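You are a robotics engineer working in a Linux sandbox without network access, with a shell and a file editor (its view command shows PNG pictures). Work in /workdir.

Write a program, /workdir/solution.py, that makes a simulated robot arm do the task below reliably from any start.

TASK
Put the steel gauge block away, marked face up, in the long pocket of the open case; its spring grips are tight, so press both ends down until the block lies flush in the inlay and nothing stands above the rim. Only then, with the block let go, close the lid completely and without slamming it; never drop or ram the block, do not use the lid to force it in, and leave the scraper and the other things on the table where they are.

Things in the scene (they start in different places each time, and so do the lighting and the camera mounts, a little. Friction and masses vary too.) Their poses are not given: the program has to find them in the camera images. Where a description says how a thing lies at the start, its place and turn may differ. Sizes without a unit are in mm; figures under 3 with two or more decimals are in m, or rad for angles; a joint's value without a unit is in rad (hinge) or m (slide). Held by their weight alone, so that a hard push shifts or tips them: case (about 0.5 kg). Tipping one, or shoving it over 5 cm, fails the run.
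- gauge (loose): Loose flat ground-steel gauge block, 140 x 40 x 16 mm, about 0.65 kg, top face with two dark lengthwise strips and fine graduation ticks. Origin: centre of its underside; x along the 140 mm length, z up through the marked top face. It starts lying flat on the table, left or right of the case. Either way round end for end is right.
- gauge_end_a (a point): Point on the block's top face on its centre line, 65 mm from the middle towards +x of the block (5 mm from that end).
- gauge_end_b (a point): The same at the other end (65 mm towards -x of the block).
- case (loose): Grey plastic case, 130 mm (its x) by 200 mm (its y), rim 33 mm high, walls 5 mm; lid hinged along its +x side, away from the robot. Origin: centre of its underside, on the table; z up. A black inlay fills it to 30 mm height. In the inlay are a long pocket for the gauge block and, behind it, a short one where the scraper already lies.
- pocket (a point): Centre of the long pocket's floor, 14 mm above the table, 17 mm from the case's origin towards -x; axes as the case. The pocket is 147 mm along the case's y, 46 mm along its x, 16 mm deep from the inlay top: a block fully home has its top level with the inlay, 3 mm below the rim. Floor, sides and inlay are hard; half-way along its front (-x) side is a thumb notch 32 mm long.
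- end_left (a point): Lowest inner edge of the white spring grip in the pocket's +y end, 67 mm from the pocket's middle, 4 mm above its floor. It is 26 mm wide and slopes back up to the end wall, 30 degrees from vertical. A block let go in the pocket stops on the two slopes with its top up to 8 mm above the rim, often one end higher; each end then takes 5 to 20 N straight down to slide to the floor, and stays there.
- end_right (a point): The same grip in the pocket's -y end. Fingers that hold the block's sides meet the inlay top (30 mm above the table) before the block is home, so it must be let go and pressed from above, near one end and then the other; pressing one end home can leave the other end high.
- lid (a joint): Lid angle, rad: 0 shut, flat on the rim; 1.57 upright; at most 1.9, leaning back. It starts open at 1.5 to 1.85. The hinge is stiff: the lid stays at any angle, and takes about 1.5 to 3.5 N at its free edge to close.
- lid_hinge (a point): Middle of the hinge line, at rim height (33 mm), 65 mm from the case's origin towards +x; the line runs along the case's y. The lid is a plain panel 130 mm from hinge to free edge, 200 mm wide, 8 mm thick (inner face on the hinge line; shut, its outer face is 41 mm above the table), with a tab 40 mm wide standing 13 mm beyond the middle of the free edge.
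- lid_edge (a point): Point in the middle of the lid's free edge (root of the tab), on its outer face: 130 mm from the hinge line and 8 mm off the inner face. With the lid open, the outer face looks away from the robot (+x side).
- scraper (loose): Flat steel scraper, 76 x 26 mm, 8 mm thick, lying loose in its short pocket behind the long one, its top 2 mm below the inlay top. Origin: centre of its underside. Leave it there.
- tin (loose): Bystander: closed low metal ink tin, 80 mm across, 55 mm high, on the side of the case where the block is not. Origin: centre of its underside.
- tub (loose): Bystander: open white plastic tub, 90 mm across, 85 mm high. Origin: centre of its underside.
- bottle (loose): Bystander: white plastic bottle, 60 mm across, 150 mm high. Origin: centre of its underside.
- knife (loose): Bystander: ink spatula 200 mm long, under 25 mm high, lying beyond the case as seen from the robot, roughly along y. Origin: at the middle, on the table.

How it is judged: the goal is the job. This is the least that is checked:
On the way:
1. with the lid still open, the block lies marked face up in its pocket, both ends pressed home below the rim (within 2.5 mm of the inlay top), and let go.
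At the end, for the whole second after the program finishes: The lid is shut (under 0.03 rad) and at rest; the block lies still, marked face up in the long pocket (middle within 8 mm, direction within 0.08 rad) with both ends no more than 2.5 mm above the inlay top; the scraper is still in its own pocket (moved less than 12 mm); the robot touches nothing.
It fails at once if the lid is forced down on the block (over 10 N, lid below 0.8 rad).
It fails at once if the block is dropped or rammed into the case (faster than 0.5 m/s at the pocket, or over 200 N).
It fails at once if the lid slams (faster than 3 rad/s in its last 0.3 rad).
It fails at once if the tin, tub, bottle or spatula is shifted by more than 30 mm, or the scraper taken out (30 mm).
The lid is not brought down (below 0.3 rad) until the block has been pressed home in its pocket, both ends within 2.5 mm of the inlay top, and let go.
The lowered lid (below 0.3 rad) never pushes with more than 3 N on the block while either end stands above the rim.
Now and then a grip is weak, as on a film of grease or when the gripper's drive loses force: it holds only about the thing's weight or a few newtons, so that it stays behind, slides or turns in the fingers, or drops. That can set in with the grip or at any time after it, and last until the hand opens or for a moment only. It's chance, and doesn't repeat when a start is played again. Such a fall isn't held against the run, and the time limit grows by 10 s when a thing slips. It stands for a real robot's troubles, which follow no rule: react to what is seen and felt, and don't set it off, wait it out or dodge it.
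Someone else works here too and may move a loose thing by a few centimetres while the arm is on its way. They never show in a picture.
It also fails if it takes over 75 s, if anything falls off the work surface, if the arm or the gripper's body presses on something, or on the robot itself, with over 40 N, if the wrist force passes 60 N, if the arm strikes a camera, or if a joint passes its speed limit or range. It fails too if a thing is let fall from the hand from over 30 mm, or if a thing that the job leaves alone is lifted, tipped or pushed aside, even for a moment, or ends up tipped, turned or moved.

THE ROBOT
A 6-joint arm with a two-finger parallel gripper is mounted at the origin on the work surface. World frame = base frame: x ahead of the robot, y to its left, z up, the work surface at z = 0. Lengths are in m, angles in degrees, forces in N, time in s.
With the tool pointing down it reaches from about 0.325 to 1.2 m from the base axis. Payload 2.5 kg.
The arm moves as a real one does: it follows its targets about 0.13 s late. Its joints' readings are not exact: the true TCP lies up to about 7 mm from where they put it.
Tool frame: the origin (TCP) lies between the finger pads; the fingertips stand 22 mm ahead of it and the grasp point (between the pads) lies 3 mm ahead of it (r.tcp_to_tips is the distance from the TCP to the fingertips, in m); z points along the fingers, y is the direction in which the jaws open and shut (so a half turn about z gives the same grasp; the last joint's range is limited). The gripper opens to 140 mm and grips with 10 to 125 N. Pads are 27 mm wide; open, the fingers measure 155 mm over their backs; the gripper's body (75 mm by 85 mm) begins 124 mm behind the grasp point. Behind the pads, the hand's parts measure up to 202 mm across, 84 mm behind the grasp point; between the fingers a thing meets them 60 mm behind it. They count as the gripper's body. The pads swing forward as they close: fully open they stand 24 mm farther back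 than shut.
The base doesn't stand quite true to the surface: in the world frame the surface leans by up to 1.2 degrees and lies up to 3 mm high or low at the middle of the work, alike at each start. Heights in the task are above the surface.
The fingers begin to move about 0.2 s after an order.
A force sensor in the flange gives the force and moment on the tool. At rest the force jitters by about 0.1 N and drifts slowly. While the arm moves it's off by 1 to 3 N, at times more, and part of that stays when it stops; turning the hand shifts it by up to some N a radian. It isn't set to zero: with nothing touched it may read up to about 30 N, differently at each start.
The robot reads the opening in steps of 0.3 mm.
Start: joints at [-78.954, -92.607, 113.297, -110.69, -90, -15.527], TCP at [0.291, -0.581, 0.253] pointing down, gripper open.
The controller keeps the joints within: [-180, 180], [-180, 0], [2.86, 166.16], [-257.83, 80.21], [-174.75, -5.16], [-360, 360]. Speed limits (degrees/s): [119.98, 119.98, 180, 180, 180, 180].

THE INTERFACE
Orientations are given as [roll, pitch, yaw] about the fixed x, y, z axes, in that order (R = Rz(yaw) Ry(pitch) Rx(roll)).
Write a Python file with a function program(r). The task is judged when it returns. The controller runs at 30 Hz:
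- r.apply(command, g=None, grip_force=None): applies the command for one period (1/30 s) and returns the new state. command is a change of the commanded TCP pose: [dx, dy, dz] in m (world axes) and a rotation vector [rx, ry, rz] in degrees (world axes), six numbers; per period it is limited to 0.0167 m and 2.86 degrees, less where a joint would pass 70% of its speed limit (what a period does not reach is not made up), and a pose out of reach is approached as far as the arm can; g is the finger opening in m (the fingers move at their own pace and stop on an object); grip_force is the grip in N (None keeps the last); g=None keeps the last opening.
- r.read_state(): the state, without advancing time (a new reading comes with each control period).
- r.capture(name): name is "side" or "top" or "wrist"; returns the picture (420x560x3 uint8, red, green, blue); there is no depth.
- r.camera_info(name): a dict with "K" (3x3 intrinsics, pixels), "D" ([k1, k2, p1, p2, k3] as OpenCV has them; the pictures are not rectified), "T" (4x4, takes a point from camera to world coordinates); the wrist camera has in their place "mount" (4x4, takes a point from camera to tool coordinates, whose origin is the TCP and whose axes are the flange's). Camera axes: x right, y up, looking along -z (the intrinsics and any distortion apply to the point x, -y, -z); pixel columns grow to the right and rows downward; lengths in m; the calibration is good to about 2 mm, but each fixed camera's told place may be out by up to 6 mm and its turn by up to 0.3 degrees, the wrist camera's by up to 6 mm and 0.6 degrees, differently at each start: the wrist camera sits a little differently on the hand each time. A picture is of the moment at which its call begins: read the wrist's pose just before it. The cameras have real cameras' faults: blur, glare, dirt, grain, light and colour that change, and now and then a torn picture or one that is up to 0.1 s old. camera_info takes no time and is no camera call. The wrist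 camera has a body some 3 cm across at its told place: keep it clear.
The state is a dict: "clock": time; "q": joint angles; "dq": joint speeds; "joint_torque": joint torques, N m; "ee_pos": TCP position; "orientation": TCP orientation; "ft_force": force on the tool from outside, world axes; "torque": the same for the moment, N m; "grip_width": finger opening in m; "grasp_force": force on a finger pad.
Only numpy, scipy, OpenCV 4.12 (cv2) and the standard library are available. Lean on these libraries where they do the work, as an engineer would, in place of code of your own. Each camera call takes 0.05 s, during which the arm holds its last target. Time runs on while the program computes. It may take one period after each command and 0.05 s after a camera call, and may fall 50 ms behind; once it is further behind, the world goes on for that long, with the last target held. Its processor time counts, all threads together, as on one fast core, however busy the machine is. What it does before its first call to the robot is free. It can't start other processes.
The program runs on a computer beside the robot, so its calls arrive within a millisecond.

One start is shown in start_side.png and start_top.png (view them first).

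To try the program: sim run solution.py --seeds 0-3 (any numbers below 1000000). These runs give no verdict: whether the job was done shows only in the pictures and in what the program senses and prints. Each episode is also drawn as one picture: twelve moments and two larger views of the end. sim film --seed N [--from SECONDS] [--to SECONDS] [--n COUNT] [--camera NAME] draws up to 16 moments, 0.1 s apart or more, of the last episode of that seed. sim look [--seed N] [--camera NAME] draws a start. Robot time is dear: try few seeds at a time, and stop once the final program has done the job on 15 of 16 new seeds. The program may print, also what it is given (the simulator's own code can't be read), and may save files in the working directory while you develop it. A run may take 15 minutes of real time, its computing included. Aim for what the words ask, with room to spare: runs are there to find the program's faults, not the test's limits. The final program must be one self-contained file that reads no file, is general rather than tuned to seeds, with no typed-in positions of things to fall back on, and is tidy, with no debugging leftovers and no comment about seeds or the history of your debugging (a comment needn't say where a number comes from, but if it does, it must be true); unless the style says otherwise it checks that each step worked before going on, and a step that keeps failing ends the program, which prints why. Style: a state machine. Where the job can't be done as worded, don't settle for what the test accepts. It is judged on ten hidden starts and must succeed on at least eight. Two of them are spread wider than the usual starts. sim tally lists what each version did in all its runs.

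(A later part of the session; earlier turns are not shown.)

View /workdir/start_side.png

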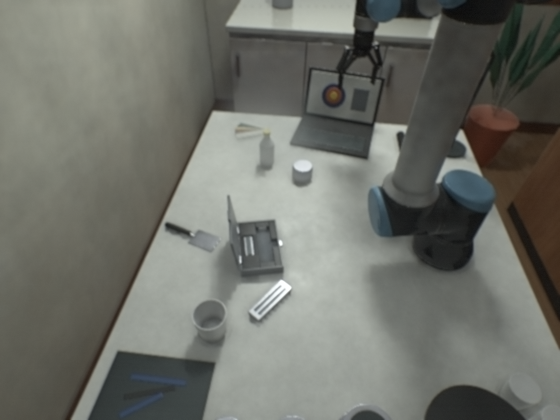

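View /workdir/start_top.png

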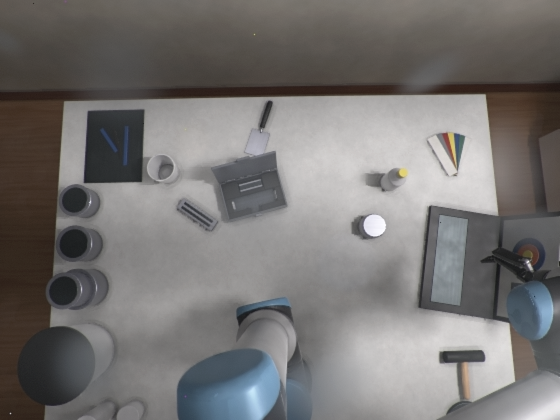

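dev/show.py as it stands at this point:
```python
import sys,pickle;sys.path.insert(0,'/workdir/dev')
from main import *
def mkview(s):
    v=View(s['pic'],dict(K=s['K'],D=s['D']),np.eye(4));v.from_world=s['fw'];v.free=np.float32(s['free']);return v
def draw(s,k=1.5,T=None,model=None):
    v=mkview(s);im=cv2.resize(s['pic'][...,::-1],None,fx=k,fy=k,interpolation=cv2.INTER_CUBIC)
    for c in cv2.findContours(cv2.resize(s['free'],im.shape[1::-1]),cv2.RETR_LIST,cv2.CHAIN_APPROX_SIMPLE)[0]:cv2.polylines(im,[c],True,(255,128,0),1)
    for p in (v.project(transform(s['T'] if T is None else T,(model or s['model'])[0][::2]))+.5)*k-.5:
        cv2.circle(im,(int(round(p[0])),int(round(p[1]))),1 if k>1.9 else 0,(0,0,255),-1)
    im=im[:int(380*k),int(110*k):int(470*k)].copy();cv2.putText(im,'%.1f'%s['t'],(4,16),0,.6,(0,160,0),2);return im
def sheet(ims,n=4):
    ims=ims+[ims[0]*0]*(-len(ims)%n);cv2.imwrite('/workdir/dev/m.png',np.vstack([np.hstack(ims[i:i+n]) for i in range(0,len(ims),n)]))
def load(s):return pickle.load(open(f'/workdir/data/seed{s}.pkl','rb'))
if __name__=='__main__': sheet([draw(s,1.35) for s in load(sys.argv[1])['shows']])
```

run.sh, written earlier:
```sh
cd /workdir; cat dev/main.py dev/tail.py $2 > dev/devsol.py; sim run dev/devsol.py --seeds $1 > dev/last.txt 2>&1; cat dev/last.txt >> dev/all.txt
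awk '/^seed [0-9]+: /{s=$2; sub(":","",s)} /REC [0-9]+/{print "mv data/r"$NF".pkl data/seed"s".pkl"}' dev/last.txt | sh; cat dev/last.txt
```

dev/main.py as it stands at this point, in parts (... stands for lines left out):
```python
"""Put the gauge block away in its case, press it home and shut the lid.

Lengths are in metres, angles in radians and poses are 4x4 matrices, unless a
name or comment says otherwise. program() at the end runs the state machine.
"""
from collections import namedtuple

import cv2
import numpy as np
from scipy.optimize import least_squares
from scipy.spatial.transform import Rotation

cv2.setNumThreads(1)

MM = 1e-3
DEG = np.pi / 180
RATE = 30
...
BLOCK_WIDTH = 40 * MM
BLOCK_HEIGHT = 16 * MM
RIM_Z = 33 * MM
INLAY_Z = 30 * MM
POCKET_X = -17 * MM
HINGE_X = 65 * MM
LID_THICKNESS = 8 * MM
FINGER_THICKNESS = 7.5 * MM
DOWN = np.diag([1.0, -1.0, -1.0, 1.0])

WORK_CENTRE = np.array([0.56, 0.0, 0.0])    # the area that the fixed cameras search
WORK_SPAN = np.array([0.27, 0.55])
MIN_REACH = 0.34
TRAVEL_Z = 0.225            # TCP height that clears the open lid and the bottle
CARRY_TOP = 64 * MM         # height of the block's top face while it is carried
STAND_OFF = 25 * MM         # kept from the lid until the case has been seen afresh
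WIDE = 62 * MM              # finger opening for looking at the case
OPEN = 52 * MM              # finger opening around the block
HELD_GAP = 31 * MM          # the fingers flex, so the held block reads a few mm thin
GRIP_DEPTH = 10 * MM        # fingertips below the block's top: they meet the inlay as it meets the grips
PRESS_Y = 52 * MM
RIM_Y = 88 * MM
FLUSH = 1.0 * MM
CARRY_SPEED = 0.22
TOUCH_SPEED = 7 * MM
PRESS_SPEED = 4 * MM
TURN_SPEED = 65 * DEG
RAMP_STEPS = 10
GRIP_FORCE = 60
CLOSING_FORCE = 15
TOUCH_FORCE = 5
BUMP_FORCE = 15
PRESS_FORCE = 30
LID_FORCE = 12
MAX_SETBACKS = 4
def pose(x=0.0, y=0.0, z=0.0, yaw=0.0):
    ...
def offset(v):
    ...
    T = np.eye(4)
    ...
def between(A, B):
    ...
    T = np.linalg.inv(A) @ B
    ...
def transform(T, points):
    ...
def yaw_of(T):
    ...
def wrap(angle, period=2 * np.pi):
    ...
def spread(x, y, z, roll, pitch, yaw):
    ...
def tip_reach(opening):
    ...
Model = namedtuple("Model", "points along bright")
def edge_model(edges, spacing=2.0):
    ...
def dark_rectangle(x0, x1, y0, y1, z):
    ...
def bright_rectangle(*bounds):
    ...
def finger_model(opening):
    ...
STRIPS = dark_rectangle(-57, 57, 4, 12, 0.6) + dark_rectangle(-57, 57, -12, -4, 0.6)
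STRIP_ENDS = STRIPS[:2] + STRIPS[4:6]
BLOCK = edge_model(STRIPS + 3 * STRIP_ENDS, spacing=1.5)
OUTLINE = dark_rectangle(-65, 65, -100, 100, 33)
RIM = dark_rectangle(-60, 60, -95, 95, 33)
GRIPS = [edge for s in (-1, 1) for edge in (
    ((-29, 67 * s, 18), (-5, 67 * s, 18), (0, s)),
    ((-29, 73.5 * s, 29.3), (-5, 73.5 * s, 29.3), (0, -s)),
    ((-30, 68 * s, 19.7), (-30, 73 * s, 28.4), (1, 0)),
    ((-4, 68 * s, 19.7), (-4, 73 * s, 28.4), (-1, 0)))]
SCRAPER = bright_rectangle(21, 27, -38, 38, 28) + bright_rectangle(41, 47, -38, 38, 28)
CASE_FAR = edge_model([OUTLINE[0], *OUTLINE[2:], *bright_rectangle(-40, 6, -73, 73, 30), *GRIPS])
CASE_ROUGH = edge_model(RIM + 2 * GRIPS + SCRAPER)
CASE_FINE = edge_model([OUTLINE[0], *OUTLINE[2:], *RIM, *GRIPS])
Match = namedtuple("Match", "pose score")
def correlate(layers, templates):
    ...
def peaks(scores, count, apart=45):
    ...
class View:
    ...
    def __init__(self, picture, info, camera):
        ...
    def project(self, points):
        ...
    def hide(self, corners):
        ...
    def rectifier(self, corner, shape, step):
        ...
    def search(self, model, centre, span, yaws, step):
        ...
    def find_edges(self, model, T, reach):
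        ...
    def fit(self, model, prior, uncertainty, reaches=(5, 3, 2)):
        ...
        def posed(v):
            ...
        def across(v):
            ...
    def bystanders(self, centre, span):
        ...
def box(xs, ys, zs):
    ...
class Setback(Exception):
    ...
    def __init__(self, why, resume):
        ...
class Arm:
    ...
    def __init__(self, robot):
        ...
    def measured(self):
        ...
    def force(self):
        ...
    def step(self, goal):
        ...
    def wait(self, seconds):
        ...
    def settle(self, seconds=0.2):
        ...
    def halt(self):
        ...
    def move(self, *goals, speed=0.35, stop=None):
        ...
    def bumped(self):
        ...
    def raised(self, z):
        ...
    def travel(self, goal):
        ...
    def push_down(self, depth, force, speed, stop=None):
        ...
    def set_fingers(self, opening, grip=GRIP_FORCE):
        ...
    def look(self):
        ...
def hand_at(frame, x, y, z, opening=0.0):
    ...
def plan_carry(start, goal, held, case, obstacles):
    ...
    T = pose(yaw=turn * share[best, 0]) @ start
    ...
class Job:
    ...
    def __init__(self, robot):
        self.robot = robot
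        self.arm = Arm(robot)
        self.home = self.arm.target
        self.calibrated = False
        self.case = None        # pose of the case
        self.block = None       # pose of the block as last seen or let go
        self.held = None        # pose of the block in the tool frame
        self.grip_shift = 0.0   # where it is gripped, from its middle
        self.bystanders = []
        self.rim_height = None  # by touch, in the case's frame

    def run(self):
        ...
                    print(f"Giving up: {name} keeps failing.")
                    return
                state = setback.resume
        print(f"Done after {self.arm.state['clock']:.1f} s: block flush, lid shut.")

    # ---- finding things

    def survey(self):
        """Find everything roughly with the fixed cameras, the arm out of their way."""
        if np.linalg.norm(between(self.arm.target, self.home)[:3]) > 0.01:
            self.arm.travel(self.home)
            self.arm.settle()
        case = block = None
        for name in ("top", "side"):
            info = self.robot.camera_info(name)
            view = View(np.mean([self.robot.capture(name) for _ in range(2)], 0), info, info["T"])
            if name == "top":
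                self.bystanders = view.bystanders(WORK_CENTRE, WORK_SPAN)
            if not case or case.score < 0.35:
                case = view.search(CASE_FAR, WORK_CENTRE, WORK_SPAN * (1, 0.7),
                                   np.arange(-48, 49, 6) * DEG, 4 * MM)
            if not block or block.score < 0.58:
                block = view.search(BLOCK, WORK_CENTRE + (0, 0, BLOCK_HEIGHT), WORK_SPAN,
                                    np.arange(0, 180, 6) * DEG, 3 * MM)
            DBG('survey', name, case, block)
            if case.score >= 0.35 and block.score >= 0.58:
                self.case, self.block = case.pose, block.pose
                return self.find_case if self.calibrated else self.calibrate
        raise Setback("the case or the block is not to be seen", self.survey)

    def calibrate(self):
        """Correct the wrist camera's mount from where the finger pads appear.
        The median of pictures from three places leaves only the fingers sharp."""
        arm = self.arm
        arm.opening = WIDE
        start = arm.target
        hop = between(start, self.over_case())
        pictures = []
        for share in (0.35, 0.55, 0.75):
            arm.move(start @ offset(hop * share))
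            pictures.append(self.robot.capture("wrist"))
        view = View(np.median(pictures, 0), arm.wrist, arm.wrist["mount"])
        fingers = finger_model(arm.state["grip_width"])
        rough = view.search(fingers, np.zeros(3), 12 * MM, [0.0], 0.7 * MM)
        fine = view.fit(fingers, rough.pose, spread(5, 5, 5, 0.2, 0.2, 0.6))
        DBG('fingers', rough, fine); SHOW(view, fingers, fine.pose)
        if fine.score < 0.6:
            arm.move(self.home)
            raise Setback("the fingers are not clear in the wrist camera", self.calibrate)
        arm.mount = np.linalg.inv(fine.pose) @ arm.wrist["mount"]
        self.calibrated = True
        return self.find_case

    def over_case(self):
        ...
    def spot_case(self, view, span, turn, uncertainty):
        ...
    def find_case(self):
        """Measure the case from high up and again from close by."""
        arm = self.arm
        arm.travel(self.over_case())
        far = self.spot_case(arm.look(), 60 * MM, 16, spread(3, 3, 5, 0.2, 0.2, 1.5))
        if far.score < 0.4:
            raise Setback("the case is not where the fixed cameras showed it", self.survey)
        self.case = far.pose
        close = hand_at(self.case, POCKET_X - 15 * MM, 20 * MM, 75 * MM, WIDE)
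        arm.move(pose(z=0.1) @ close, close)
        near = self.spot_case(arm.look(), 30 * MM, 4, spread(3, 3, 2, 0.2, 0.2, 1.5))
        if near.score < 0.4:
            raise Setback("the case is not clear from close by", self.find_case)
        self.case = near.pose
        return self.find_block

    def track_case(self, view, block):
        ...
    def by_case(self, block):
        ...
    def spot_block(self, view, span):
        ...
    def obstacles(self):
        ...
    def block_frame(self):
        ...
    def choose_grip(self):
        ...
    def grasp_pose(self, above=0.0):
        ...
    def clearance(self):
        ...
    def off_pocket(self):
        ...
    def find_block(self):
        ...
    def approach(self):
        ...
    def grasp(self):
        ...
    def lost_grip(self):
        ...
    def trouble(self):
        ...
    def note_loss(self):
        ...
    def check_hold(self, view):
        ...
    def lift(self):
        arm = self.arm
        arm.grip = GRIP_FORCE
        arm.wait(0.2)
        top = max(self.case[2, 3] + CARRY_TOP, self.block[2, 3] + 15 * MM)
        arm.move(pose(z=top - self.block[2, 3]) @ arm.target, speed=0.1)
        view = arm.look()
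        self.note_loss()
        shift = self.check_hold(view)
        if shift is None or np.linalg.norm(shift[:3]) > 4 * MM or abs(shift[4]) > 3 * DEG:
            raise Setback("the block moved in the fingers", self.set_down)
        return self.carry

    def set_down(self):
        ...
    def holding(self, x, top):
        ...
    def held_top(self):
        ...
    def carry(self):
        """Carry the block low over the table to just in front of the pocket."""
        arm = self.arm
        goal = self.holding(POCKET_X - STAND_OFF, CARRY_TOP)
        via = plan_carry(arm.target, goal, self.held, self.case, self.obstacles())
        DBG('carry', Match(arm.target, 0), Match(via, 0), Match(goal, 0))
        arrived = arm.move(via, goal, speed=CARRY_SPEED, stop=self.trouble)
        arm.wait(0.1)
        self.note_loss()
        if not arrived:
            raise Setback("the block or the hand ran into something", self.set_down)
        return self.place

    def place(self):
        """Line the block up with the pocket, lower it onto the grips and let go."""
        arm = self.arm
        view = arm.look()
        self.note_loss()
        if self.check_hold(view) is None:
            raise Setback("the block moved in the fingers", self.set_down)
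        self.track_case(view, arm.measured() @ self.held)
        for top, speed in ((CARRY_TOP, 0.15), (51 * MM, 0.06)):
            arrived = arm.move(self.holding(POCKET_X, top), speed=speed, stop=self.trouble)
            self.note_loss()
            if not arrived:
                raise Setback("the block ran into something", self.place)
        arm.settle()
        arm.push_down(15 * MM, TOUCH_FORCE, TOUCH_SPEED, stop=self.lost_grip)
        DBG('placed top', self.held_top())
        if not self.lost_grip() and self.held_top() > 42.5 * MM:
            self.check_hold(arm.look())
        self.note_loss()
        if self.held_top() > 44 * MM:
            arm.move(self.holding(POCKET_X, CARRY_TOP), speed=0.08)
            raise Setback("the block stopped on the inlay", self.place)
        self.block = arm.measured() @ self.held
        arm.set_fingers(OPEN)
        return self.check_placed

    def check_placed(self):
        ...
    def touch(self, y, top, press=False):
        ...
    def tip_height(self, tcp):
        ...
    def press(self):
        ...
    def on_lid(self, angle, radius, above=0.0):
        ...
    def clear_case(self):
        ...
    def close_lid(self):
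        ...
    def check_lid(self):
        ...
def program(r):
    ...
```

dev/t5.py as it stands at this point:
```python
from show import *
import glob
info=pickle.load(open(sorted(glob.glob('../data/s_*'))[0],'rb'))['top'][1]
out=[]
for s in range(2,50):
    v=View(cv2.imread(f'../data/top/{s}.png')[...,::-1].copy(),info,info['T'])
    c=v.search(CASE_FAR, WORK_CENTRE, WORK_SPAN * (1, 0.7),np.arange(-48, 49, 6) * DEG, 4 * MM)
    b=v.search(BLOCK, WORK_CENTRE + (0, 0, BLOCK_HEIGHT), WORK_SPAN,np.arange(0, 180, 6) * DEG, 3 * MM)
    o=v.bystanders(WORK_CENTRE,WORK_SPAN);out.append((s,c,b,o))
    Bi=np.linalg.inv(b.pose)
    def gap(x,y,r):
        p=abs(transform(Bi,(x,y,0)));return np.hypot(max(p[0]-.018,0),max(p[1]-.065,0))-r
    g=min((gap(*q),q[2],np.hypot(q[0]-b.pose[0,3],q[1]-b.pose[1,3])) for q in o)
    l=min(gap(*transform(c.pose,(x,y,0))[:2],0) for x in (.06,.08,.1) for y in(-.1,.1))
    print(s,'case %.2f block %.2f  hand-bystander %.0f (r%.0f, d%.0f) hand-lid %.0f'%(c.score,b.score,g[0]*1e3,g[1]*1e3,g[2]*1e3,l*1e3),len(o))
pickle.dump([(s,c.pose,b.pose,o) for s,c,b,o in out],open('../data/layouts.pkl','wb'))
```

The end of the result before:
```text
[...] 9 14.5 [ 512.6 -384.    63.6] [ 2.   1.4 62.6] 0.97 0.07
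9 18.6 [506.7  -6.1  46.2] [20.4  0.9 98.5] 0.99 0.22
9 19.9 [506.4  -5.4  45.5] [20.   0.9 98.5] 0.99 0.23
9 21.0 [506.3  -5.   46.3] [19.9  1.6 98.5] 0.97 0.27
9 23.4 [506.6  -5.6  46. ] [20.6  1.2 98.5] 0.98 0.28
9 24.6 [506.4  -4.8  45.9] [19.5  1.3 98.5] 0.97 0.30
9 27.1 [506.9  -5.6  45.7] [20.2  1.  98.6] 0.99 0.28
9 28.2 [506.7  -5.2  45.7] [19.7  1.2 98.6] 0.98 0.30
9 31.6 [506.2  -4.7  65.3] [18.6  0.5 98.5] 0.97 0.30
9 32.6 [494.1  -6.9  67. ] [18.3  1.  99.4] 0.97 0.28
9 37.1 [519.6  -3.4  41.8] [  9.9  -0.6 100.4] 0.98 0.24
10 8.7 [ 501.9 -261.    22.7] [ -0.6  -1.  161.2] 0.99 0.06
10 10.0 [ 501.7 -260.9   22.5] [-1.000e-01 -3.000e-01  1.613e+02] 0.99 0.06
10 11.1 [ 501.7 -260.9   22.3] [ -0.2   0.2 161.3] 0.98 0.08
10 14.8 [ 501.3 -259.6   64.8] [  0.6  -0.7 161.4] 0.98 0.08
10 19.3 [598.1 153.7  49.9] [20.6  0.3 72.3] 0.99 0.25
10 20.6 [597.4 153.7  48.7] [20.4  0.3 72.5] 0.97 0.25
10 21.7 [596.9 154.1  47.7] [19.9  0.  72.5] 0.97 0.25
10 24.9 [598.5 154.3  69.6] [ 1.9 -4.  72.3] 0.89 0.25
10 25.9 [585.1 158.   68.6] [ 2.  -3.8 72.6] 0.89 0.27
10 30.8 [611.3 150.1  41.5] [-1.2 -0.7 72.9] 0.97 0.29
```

```bash
cd /workdir; python3 - <<'E'
exec(open('dev/ed.py').read())
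cut('        """Carry the block low','        via = plan_carry','''        """Carry the block low over the table, and over the pocket from the front."""
        arm = self.arm
        goal = self.holding(POCKET_X - STAND_OFF, CARRY_TOP)
''')
rep("arm.move(via, goal, speed=CARRY_SPEED","arm.move(via, goal, self.holding(POCKET_X, CARRY_TOP), speed=CARRY_SPEED")
rep("STAND_OFF = 25 * MM         # kept from the lid until the case has been seen afresh","STAND_OFF = 25 * MM         # extra distance kept from the lid while passing along it")
rep('''        if shift is None or np.linalg.norm(shift[:3]) > 4 * MM or abs(shift[4]) > 3 * DEG:
            raise''','''        slid = shift is None or np.linalg.norm(shift[:3]) > 4 * MM or abs(shift[4]) > 3 * DEG
        if shift is None or (slid and not self.by_case(self.block)):
            raise''')
rep('''        for top, speed in ((CARRY_TOP, 0.15), (51 * MM, 0.06)):
            arrived = arm.move(self.holding(POCKET_X, top), speed=speed, stop=self.trouble)''','''        for top in (CARRY_TOP, 51 * MM):
            arrived = arm.move(self.holding(POCKET_X, top), speed=0.06, stop=self.trouble)''')
cut("    def survey(self):","    def calibrate(self):",'''    def survey(self):
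        """Find everything roughly with a fixed camera, the arm out of its way.
        The top camera is tried first, and each further survey changes cameras."""
        if np.linalg.norm(between(self.arm.target, self.home)[:3]) > 0.01:
            self.arm.travel(self.home)
            self.arm.settle()
        name = next(self.cameras)
        info = self.robot.camera_info(name)
        view = View(np.mean([self.robot.capture(name) for _ in range(2)], 0), info, info["T"])
        if name == "top":
            self.bystanders = view.bystanders(WORK_CENTRE, WORK_SPAN)
        case = view.search(CASE_FAR, WORK_CENTRE, WORK_SPAN * (1, 0.7), np.arange(-48, 49, 6) * DEG, 4 * MM)
        block = view.search(BLOCK, WORK_CENTRE + (0, 0, BLOCK_HEIGHT), WORK_SPAN,
                            np.arange(0, 180, 6) * DEG, 3 * MM)
        DBG('survey', name, case, block)
        if block.score > 0.5:
            self.block = block.pose
        if case.score > 0.3 and not self.case_measured:
            self.case = case.pose
        if self.case is None or self.block is None:
            raise Setback(f"the case or the block is not to be seen in the {name} camera", self.survey)
        if self.case_measured:
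            return self.find_block
        return self.find_case if self.calibrated else self.calibrate

''')
rep("        self.calibrated = False\n",'        self.cameras = cycle(("top", "side"))\n        self.calibrated = self.case_measured = False\n')
rep("from collections import namedtuple\n","from collections import namedtuple\nfrom itertools import cycle\n")
rep("        self.case = near.pose\n","        self.case, self.case_measured = near.pose, True\n")
rep("        arm.travel(self.over_case())\n        far","        arm.opening = WIDE\n        arm.travel(self.over_case())\n        far")
save()
E
mkdir -p data/side; for s in $(seq 2 25); do f=$(sim look --seed $s --camera side | sed 's/picture: //'); mv $f data/side/$s.png; done
cd dev; cat > t8.py <<'E'
from show import *
import glob
d=pickle.load(open(sorted(glob.glob('../data/s_*'))[0],'rb'))
B2=edge_model(STRIPS,1.5)
for s in range(2,50):
    o=''
    for n in ('top','side')[:1+(s<26)]:
        info=d[n][1];v=View(cv2.imread(f'../data/{n}/{s}.png')[...,::-1].copy(),info,info['T'])
        c=v.search(CASE_FAR, WORK_CENTRE, WORK_SPAN * (1, 0.7),np.arange(-48, 49, 6) * DEG, 4 * MM)
        o+=' | %s %.2f'%((c.pose[:2,3]*1e3).round(),c.score)
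        for M in(BLOCK,B2):
            b=v.search(M, WORK_CENTRE + (0, 0, BLOCK_HEIGHT), WORK_SPAN,np.arange(0, 180, 6) * DEG, 3 * MM)
            o+=' %s %.2f'%((b.pose[:2,3]*1e3).round(),b.score)
    print(s,o)
E
python3 t8.py
```

```text
2  | [548.  80.] 0.67 [ 473. -291.] 0.77 [ 473. -291.] 0.78 | [540.  80.] 0.64 [590.  78.] 0.46 [590.  78.] 0.50
3  | [ 584. -116.] 0.57 [ 485. -357.] 0.80 [ 485. -357.] 0.81 | [580. -64.] 0.53 [ 485. -285.] 0.61 [ 485. -282.] 0.61
4  | [ 428. -112.] 0.66 [455. 414.] 0.75 [455. 414.] 0.76 | [464. -84.] 0.60 [461. 447.] 0.78 [461. 447.] 0.80
5  | [636.  52.] 0.73 [ 527. -324.] 0.77 [ 527. -324.] 0.79 | [632.  68.] 0.63 [ 524. -291.] 0.64 [ 524. -291.] 0.63
6  | [620.  88.] 0.78 [ 500. -291.] 0.80 [ 500. -291.] 0.82 | [640. 112.] 0.56 [686. 135.] 0.48 [686. 132.] 0.51
7  | [620. -52.] 0.53 [413. 264.] 0.74 [410. 264.] 0.76 | [644. -48.] 0.52 [419. 261.] 0.71 [419. 261.] 0.71
8  | [432. 196.] 0.74 [ 413. -240.] 0.79 [ 413. -240.] 0.81 | [428. 180.] 0.53 [470. 150.] 0.50 [464. 195.] 0.55
9  | [528.  16.] 0.69 [ 530. -354.] 0.73 [ 530. -354.] 0.74 | [528.  16.] 0.65 [563.  45.] 0.48 [566.  27.] 0.54
10  | [656. 164.] 0.71 [ 509. -234.] 0.73 [ 509. -234.] 0.74 | [616. 176.] 0.53 [647. 111.] 0.33 [656. 138.] 0.33
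11  | [ 476. -124.] 0.66 [467. 213.] 0.73 [470. 216.] 0.74 | [ 504. -132.] 0.63 [491. 216.] 0.70 [491. 216.] 0.71
12  | [484.  -8.] 0.65 [551. 225.] 0.78 [551. 225.] 0.80 | [464. -12.] 0.44 [542. 192.] 0.69 [542. 192.] 0.69
13  | [480.  72.] 0.67 [488. 390.] 0.68 [488. 390.] 0.71 | [476.  92.] 0.66 [488. 405.] 0.78 [488. 405.] 0.79
14  | [584.  64.] 0.60 [ 512. -381.] 0.78 [ 512. -381.] 0.79 | [560.  80.] 0.44 [605. 105.] 0.43 [599.  57.] 0.47
15  | [540. 128.] 0.59 [395. 267.] 0.82 [395. 267.] 0.83 | [524. 172.] 0.42 [377. 291.] 0.80 [377. 291.] 0.82
16  | [ 564. -136.] 0.65 [524. 393.] 0.75 [524. 393.] 0.76 | [604. -88.] 0.45 [536. 423.] 0.81 [536. 423.] 0.83
17  | [564. -16.] 0.72 [491. 213.] 0.77 [491. 213.] 0.80 | [552.   0.] 0.69 [476. 231.] 0.61 [476. 231.] 0.62
18  | [468. -56.] 0.73 [449. 303.] 0.77 [449. 303.] 0.78 | [436. -40.] 0.63 [416. 318.] 0.72 [416. 318.] 0.73
19  | [612.  52.] 0.69 [485. 333.] 0.79 [485. 333.] 0.80 | [640.  72.] 0.39 [512. 330.] 0.76 [512. 330.] 0.78
20  | [464.  80.] 0.72 [ 497. -252.] 0.78 [ 497. -252.] 0.78 | [468.  44.] 0.54 [ 506. -297.] 0.67 [ 506. -297.] 0.68
21  | [564. -28.] 0.68 [380. 345.] 0.78 [380. 345.] 0.80 | [572. -24.] 0.52 [401. 336.] 0.69 [401. 336.] 0.71
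22  | [468.   0.] 0.47 [440. 339.] 0.81 [440. 339.] 0.83 | [472.  16.] 0.55 [443. 354.] 0.78 [443. 354.] 0.80
23  | [560. -60.] 0.54 [ 551. -321.] 0.77 [ 533. -321.] 0.78 | [ 572. -100.] 0.49 [ 572. -381.] 0.58 [ 572. -378.] 0.59
24  | [440.  60.] 0.60 [ 518. -417.] 0.77 [ 518. -417.] 0.79 | [444.  52.] 0.71 [ 542. -423.] 0.52 [ 542. -423.] 0.51
25  | [576. -20.] 0.50 [ 407. -264.] 0.79 [ 407. -264.] 0.80 | [544.  -8.] 0.47 [803.   0.] 0.39 [614. -42.] 0.42
26  | [576. -40.] 0.73 [572. 330.] 0.79 [572. 330.] 0.80
27  | [560. -76.] 0.68 [557. 252.] 0.80 [557. 252.] 0.82
28  | [480. 124.] 0.57 [449. 411.] 0.78 [446. 411.] 0.81
29  | [620.  80.] 0.62 [401. 159.] 0.74 [401. 159.] 0.76
30  | [464. -84.] 0.67 [ 572. -267.] 0.81 [ 572. -267.] 0.83
31  | [576.  -4.] 0.74 [521. 369.] 0.77 [521. 369.] 0.79
32  | [524. -28.] 0.70 [ 524. -261.] 0.75 [ 524. -261.] 0.77
33  | [624.   4.] 0.73 [521. 354.] 0.76 [521. 354.] 0.78
34  | [488.  12.] 0.64 [ 407. -330.] 0.79 [ 407. -330.] 0.81
35  | [500. -84.] 0.66 [ 488. -402.] 0.78 [ 488. -402.] 0.81
36  | [504. -56.] 0.58 [554. 417.] 0.80 [554. 417.] 0.82
37  | [ 484. -148.] 0.73 [ 437. -378.] 0.79 [ 437. -378.] 0.80
38  | [636. -52.] 0.53 [386. 309.] 0.79 [386. 309.] 0.80
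39  | [628.  60.] 0.40 [ 428. -234.] 0.65 [ 428. -234.] 0.66
40  | [572.  12.] 0.67 [ 401. -288.] 0.78 [ 401. -288.] 0.80
41  | [584.  64.] 0.40 [ 395. -240.] 0.75 [ 395. -240.] 0.77
42  | [516. -60.] 0.44 [491. 306.] 0.74 [491. 306.] 0.76
43  | [616.  40.] 0.72 [560. 369.] 0.78 [557. 369.] 0.80
44  | [432.  92.] 0.51 [ 413. -153.] 0.81 [ 413. -153.] 0.82
45  | [548. -76.] 0.65 [572. 276.] 0.80 [569. 276.] 0.81
46  | [616.  24.] 0.75 [446. 258.] 0.70 [446. 258.] 0.71
47  | [608. -32.] 0.49 [455. 321.] 0.77 [455. 321.] 0.79
48  | [468. -20.] 0.65 [ 542. -222.] 0.76 [ 542. -222.] 0.77
49  | [564. -12.] 0.57 [461. 363.] 0.76 [461. 363.] 0.77
```

```bash
cd /workdir; sed -i 's/if block.score > 0.5:/if block.score > 0.52:/' dev/main.py; F='^    [0-9.]+ (carry|survey|grip shift|fingers|stayed|spot|approach|ends)|^ +[0-9.]+\]|drawn|REC'
for x in "11 0.045" "19 0.135"; do set -- $x; (cat dev/inject.py; echo "make($2)") > dev/i.py; bash dev/run.sh $1 dev/i.py | grep -vE "$F"; done;  bash dev/run.sh 48,22,41,47 | grep -vE "$F"
```

```text
seed 11: ran (21.17 s, 1.09 s of it while the program computed)
  peaks (forces smoothed over 0.04 s; joint_speed as a share of its limit): {'wrist_N': 16.28, 'joint_speed': 0.38}
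  printed:
    4.0 case [480.0 -120.0 0.0 | 0.00 0.00 -16.00] s=0.85 [480.3 -119.6 2.2 | -0.00 0.03 -16.69] s=0.85 change [5.2 -2.1 2.2 | -0.00 0.03 1.31]
    5.3 case [480.3 -119.6 2.2 | 0.00 0.00 -16.69] s=0.70 [480.7 -120.1 0.9 | -0.01 0.04 -16.75] s=0.91 change [0.5 -0.4 -1.3 | -0.00 0.01 -0.06]
    12.1 gap 0.039005 0.01033333333333329 16.159311532974243 [-0.1 -1.   2.2]
    13.7 hold [473.2 221.0 63.8 | -0.05 -0.72 -124.42] s=0.97 shift [-0.0 -0.0 -0.7 | -0.01 -0.68 0.05] 60.18065929412842
    15.6 INJECT [-59.9 4.4 74.4 | -123.04 131.00 0.52]
    16.3 s, place: the block slipped out
    19.6 placed [464.9 -115.8 31.9 | 0.89 0.71 73.24] s=0.98
    19.8 case [480.7 -120.1 0.9 | 0.00 0.00 -16.75] s=0.44 [480.7 -120.4 0.9 | -0.00 0.01 -16.68] s=0.94 change [0.1 -0.3 -0.0 | 0.01 -0.03 0.06]
    19.8 WOULD PRESS
    Done after 19.5 s: block flush, lid shut.
1 run
seed 19: stopped at 58.58 s: the program stopped with an error, or used up its computing time (58.58 s, 9.93 s of it while the program computed)
  peaks (forces smoothed over 0.04 s; joint_speed as a share of its limit): {'wrist_N': 14.69, 'joint_speed': 0.33}
  printed:
    4.5 case [622.0 28.0 0.0 | 0.00 0.00 -16.00] s=0.80 [622.8 28.5 1.3 | -0.05 -0.01 -16.09] s=0.78 change [6.2 -10.0 1.3 | -0.05 -0.01 1.91]
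    5.8 case [622.8 28.5 1.3 | 0.00 0.00 -16.09] s=0.66 [623.0 29.1 -0.1 | -0.31 -0.15 -16.12] s=0.83 change [-0.0 0.6 -1.5 | -0.26 -0.14 -0.03]
    12.7 gap 0.039005 0.01033333333333329 16.166525781154633 [-0.3 -0.   1.9]
    14.2 hold [489.4 312.0 62.4 | -0.10 -0.77 -61.09] s=0.92 shift [-0.4 -0.0 -1.0 | -0.03 -0.79 -0.15] 60.502299070358276
    15.3 INJECT [-118.7 84.0 74.8 | -144.66 106.73 0.63]
    15.9 s, carry: the block slipped out
    23.6 s, approach: cannot line up with the block
    32.2 gap 0.0034969999999999997 0.009999999999999993 14.70803439617157 [ 1.4  0.2 -0.1]
    32.7 s, grasp: the fingers closed to 3 mm
    41.9 gap 0.014525999999999999 0.010000000000000153 17.70910084247589 [ 1.3 -0.1  0.2]
    42.4 s, grasp: the fingers closed to 15 mm
      File "/workdir/dev/devsol.py", line 921, in program
        ~~~~~~~~~~~^^^^^^^^^^^^^^^^^^^^^^^^^^^^^^^^^^^^^^^^^^^^^^^^^
    OSError: [Errno 27] File too large
    
    49.9 gap 0.015064 0.010333333333333262 16.583732664585114 [ 0.2 -1.2  3. ]
    50.4 s, grasp: the fingers closed to 15 mm
    58.1 gap 0.015333 0.01007603603074266 15.497253835201263 [ 0.2 -0.7  4.7]
    58.6 s, grasp: the fingers closed to 15 mm
    Giving up: grasp keeps failing.
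1 run
seed 48: ran (54.52 s, 1.4 s of it while the program computed)
  peaks (forces smoothed over 0.04 s; joint_speed as a share of its limit): {'wrist_N': 31.18, 'joint_speed': 0.43}; upsets: ['gauge was moved 16 mm at 2.3 s']
  printed:
    4.2 case [462.0 -24.0 0.0 | 0.00 0.00 6.00] s=0.86 [461.8 -24.5 3.8 | -0.03 -0.03 6.32] s=0.72 change [-6.7 -3.8 3.8 | -0.03 -0.03 0.32]
    5.5 case [459.8 -24.5 3.8 | 0.00 0.00 6.32] s=0.67 [460.9 -23.7 2.1 | -0.23 -0.04 6.41] s=0.70 change [-0.7 0.9 -1.7 | -0.19 -0.01 0.09]
    12.1 gap 0.039005 0.010333333333333269 16.0294970870018 [0.2 0.3 2.2]
    13.7 hold [551.2 -202.3 64.7 | -0.01 -0.53 -47.35] s=0.89 shift [-0.3 0.0 -0.8 | 0.00 -0.60 0.11] 60.51931994776169
    16.4 hold [443.5 -25.0 65.3 | -0.04 -0.48 -83.59] s=0.97 shift [-0.0 0.1 -0.3 | -0.02 -0.29 0.00] 60.50647841906539
    16.5 case [460.9 -23.7 2.1 | 0.00 0.00 6.41] s=0.44 [460.6 -23.6 2.0 | -0.09 -0.02 6.62] s=0.72 change [-0.3 0.1 -0.1 | 0.14 0.02 0.22]
    19.4 placed top 0.03991920176173144
    20.8 placed [443.1 -25.5 38.5 | -0.13 -0.42 -83.53] s=0.98
    21.1 case [460.7 -23.6 2.0 | 0.00 0.00 6.61] s=0.47 [461.1 -23.9 1.9 | -0.07 -0.02 6.48] s=0.66 change [0.4 -0.3 -0.1 | 0.22 0.03 -0.13]
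    26.9 touch -52 True 30.63 29.62
    32.4 touch 52 True 30.23 29.95
    34.6 touch 88 False 33.29 33.29
    37.8 touch -88 False 32.78 32.78
    40.8 touch -52 True 29.85 29.55
    44.4 touch 52 True 30.23 29.94
    44.4 proud [-0.35, -0.23]
    46.1 case [463.2 -24.0 2.0 | 0.00 0.00 6.50] s=0.64 [464.0 -25.6 2.0 | 0.01 0.00 6.17] s=0.58 change [2.7 -2.0 0.0 | 0.34 0.06 -0.32]
    53.0 lid gap 0.08062882888203171
    Done after 53.2 s: block flush, lid shut.
seed 22: ran (55.28 s, 2.0 s of it while the program computed)
  peaks (forces smoothed over 0.04 s; joint_speed as a share of its limit): {'wrist_N': 31.63, 'joint_speed': 0.4}
  printed:
    4.3 case [470.0 4.0 0.0 | 0.00 0.00 6.00] s=0.79 [469.9 3.8 2.2 | -0.02 0.05 5.20] s=0.68 change [1.5 -4.3 2.2 | -0.02 0.05 -0.80]
    5.6 case [469.9 3.8 2.2 | 0.00 0.00 5.20] s=0.70 [469.6 4.5 1.1 | -0.22 -0.10 5.22] s=0.71 change [-0.3 0.7 -1.0 | -0.20 -0.14 0.02]
    12.8 gap 0.039005 0.010333333333333293 16.05676978826523 [-0.7 -0.1  2.3]
    14.3 hold [440.6 340.3 63.7 | -0.02 -0.15 -5.81] s=0.93 shift [-0.1 0.0 -0.9 | 0.01 -0.21 0.23] 60.14580134148673
    17.2 hold [451.9 3.2 64.8 | 0.03 -0.10 -84.79] s=0.98 shift [0.2 -0.1 0.2 | -0.01 0.09 -0.01] 60.13796306608583
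    17.4 case [469.6 4.5 1.1 | 0.00 0.00 5.22] s=0.45 [469.1 4.6 1.1 | -0.10 -0.03 5.38] s=0.74 change [-0.4 0.2 -0.0 | 0.12 0.07 0.16]
    20.1 placed top 0.040942515841904496
    21.6 placed [451.6 3.3 39.0 | 0.06 0.67 -84.92] s=0.99
    21.8 case [469.2 4.5 1.1 | 0.00 0.00 5.37] s=0.50 [469.7 4.3 1.0 | -0.11 -0.04 5.15] s=0.74 change [0.5 -0.3 -0.1 | 0.19 0.09 -0.22]
    27.7 touch -52 True 31.76 30.7
    33.0 touch 52 True 31.06 30.79
    35.0 touch 88 False 34.05 34.05
    38.1 touch -88 False 33.48 33.48
    41.2 touch -52 True 30.64 30.29
    44.7 touch 52 True 31.03 30.75
    44.7 proud [-0.33, -0.17]
    46.8 case [471.8 4.3 1.1 | 0.00 0.00 5.16] s=0.63 [471.2 3.5 1.2 | -0.00 0.01 4.82] s=0.63 change [1.4 -1.0 0.1 | 0.37 0.15 -0.34]
    53.6 lid gap 0.12621879663152202
    Done after 53.8 s: block flush, lid shut.
seed 41: ran (54.97 s, 1.35 s of it while the program computed)
  peaks (forces smoothed over 0.04 s; joint_speed as a share of its limit): {'wrist_N': 31.56, 'joint_speed': 0.38}; upsets: ['gauge was moved 15 mm at 1.0 s']
  printed:
    4.6 case [582.0 52.0 0.0 | 0.00 0.00 -2.00] s=0.84 [581.7 52.7 0.7 | -0.00 0.06 -3.04] s=0.70 change [18.4 -5.4 0.7 | -0.00 0.06 2.96]
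    5.9 case [581.7 50.7 0.7 | 0.00 0.00 -3.04] s=0.75 [581.4 51.5 0.4 | 0.03 0.04 -3.00] s=0.79 change [-0.2 -1.2 -0.3 | 0.03 -0.02 0.03]
    13.0 gap 0.039005 0.01033333333333328 16.1592498421669 [ 0.  -0.8  0.6]
    14.5 hold [389.7 -265.7 62.9 | -0.07 -0.53 -122.77] s=0.94 shift [0.0 -0.1 -1.0 | -0.00 -0.56 0.08] 59.64573919773102
    17.2 hold [563.9 52.6 63.8 | -0.12 0.13 -92.97] s=0.98 shift [-0.1 -0.0 -0.1 | -0.01 0.08 0.03] 59.649333357810974
    17.3 case [581.4 51.5 0.4 | 0.00 0.00 -3.00] s=0.45 [581.5 51.3 0.4 | 0.04 0.02 -2.96] s=0.79 change [0.1 -0.2 0.0 | 0.01 -0.02 0.04]
    20.1 placed top 0.04043465732644217
    21.6 placed [563.8 52.5 36.6 | 0.83 0.57 -93.02] s=0.99
    21.8 case [581.5 51.3 0.4 | 0.00 0.00 -2.96] s=0.49 [581.8 51.3 0.4 | 0.03 0.02 -3.04] s=0.78 change [0.3 -0.0 0.0 | -0.03 -0.03 -0.08]
    27.6 touch -52 True 31.53 30.39
    33.2 touch 52 True 30.2 29.89
    35.4 touch 88 False 33.0 33.0
    38.4 touch -88 False 33.82 33.82
    41.4 touch -52 True 30.65 30.36
    45.0 touch 52 True 30.18 29.89
    45.0 proud [-0.26, -0.3]
    46.6 case [583.8 53.3 0.3 | 0.00 0.00 -3.04] s=0.65 [583.4 52.3 0.3 | -0.00 0.00 -3.45] s=0.72 change [1.5 1.1 -0.0 | -0.09 -0.06 -0.42]
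    53.5 lid gap 0.08175656179999075
    Done after 53.7 s: block flush, lid shut.
seed 47: ran (53.83 s, 1.48 s of it while the program computed)
  peaks (forces smoothed over 0.04 s; joint_speed as a share of its limit): {'wrist_N': 32.06, 'joint_speed': 0.32}
  printed:
    4.4 case [588.0 -36.0 0.0 | 0.00 0.00 -14.00] s=0.81 [588.1 -35.5 0.3 | 0.01 0.01 -13.87] s=0.72 change [7.2 -14.3 0.3 | 0.01 0.01 -1.87]
    5.8 case [588.1 -37.5 0.3 | 0.00 0.00 -13.87] s=0.67 [588.5 -36.2 -0.6 | -0.06 0.03 -13.91] s=0.69 change [0.6 -0.6 -0.9 | -0.07 0.02 -0.04]
    12.8 gap 0.039005 0.0103333333333333 16.26873940229416 [-0.   0.7  3. ]
    14.3 hold [448.4 314.5 62.5 | -0.07 -0.27 -33.12] s=0.98 shift [-0.0 -0.1 -0.4 | -0.02 -0.32 0.18] 60.338298082351685
    17.1 hold [571.5 -31.8 62.6 | -0.12 0.11 -103.94] s=0.97 shift [-0.0 0.0 -0.3 | -0.02 0.17 -0.03] 60.33641695976257
    17.3 case [588.5 -36.2 -0.6 | 0.00 0.00 -13.91] s=0.45 [588.5 -36.4 -0.6 | -0.02 0.00 -13.81] s=0.66 change [-0.0 -0.2 0.1 | 0.04 -0.03 0.10]
    19.8 placed top 0.041998494082463686
    21.3 placed [570.9 -32.1 36.1 | -0.44 -0.38 -103.96] s=0.98
    21.5 case [588.4 -36.4 -0.6 | 0.00 0.00 -13.81] s=0.45 [588.4 -36.5 -0.5 | -0.01 0.01 -13.87] s=0.65 change [0.0 -0.1 0.0 | 0.06 -0.02 -0.06]
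    27.2 touch -52 True 32.48 31.39
    32.5 touch 52 True 31.33 31.02
    34.6 touch 88 False 34.05 34.05
    37.5 touch -88 False 34.89 34.89
    40.5 touch -52 True 31.68 31.39
    44.0 touch 52 True 31.3 31.01
    44.0 proud [-0.3, -0.24]
    45.7 case [588.4 -36.5 -0.5 | 0.00 0.00 -13.87] s=0.63 [589.2 -35.8 -0.5 | 0.00 0.01 -14.31] s=0.64 change [0.6 0.8 -0.0 | 0.07 -0.04 -0.44]
    52.3 lid gap 0.10464593617045409
    Done after 52.5 s: block flush, lid shut.
4 run
```

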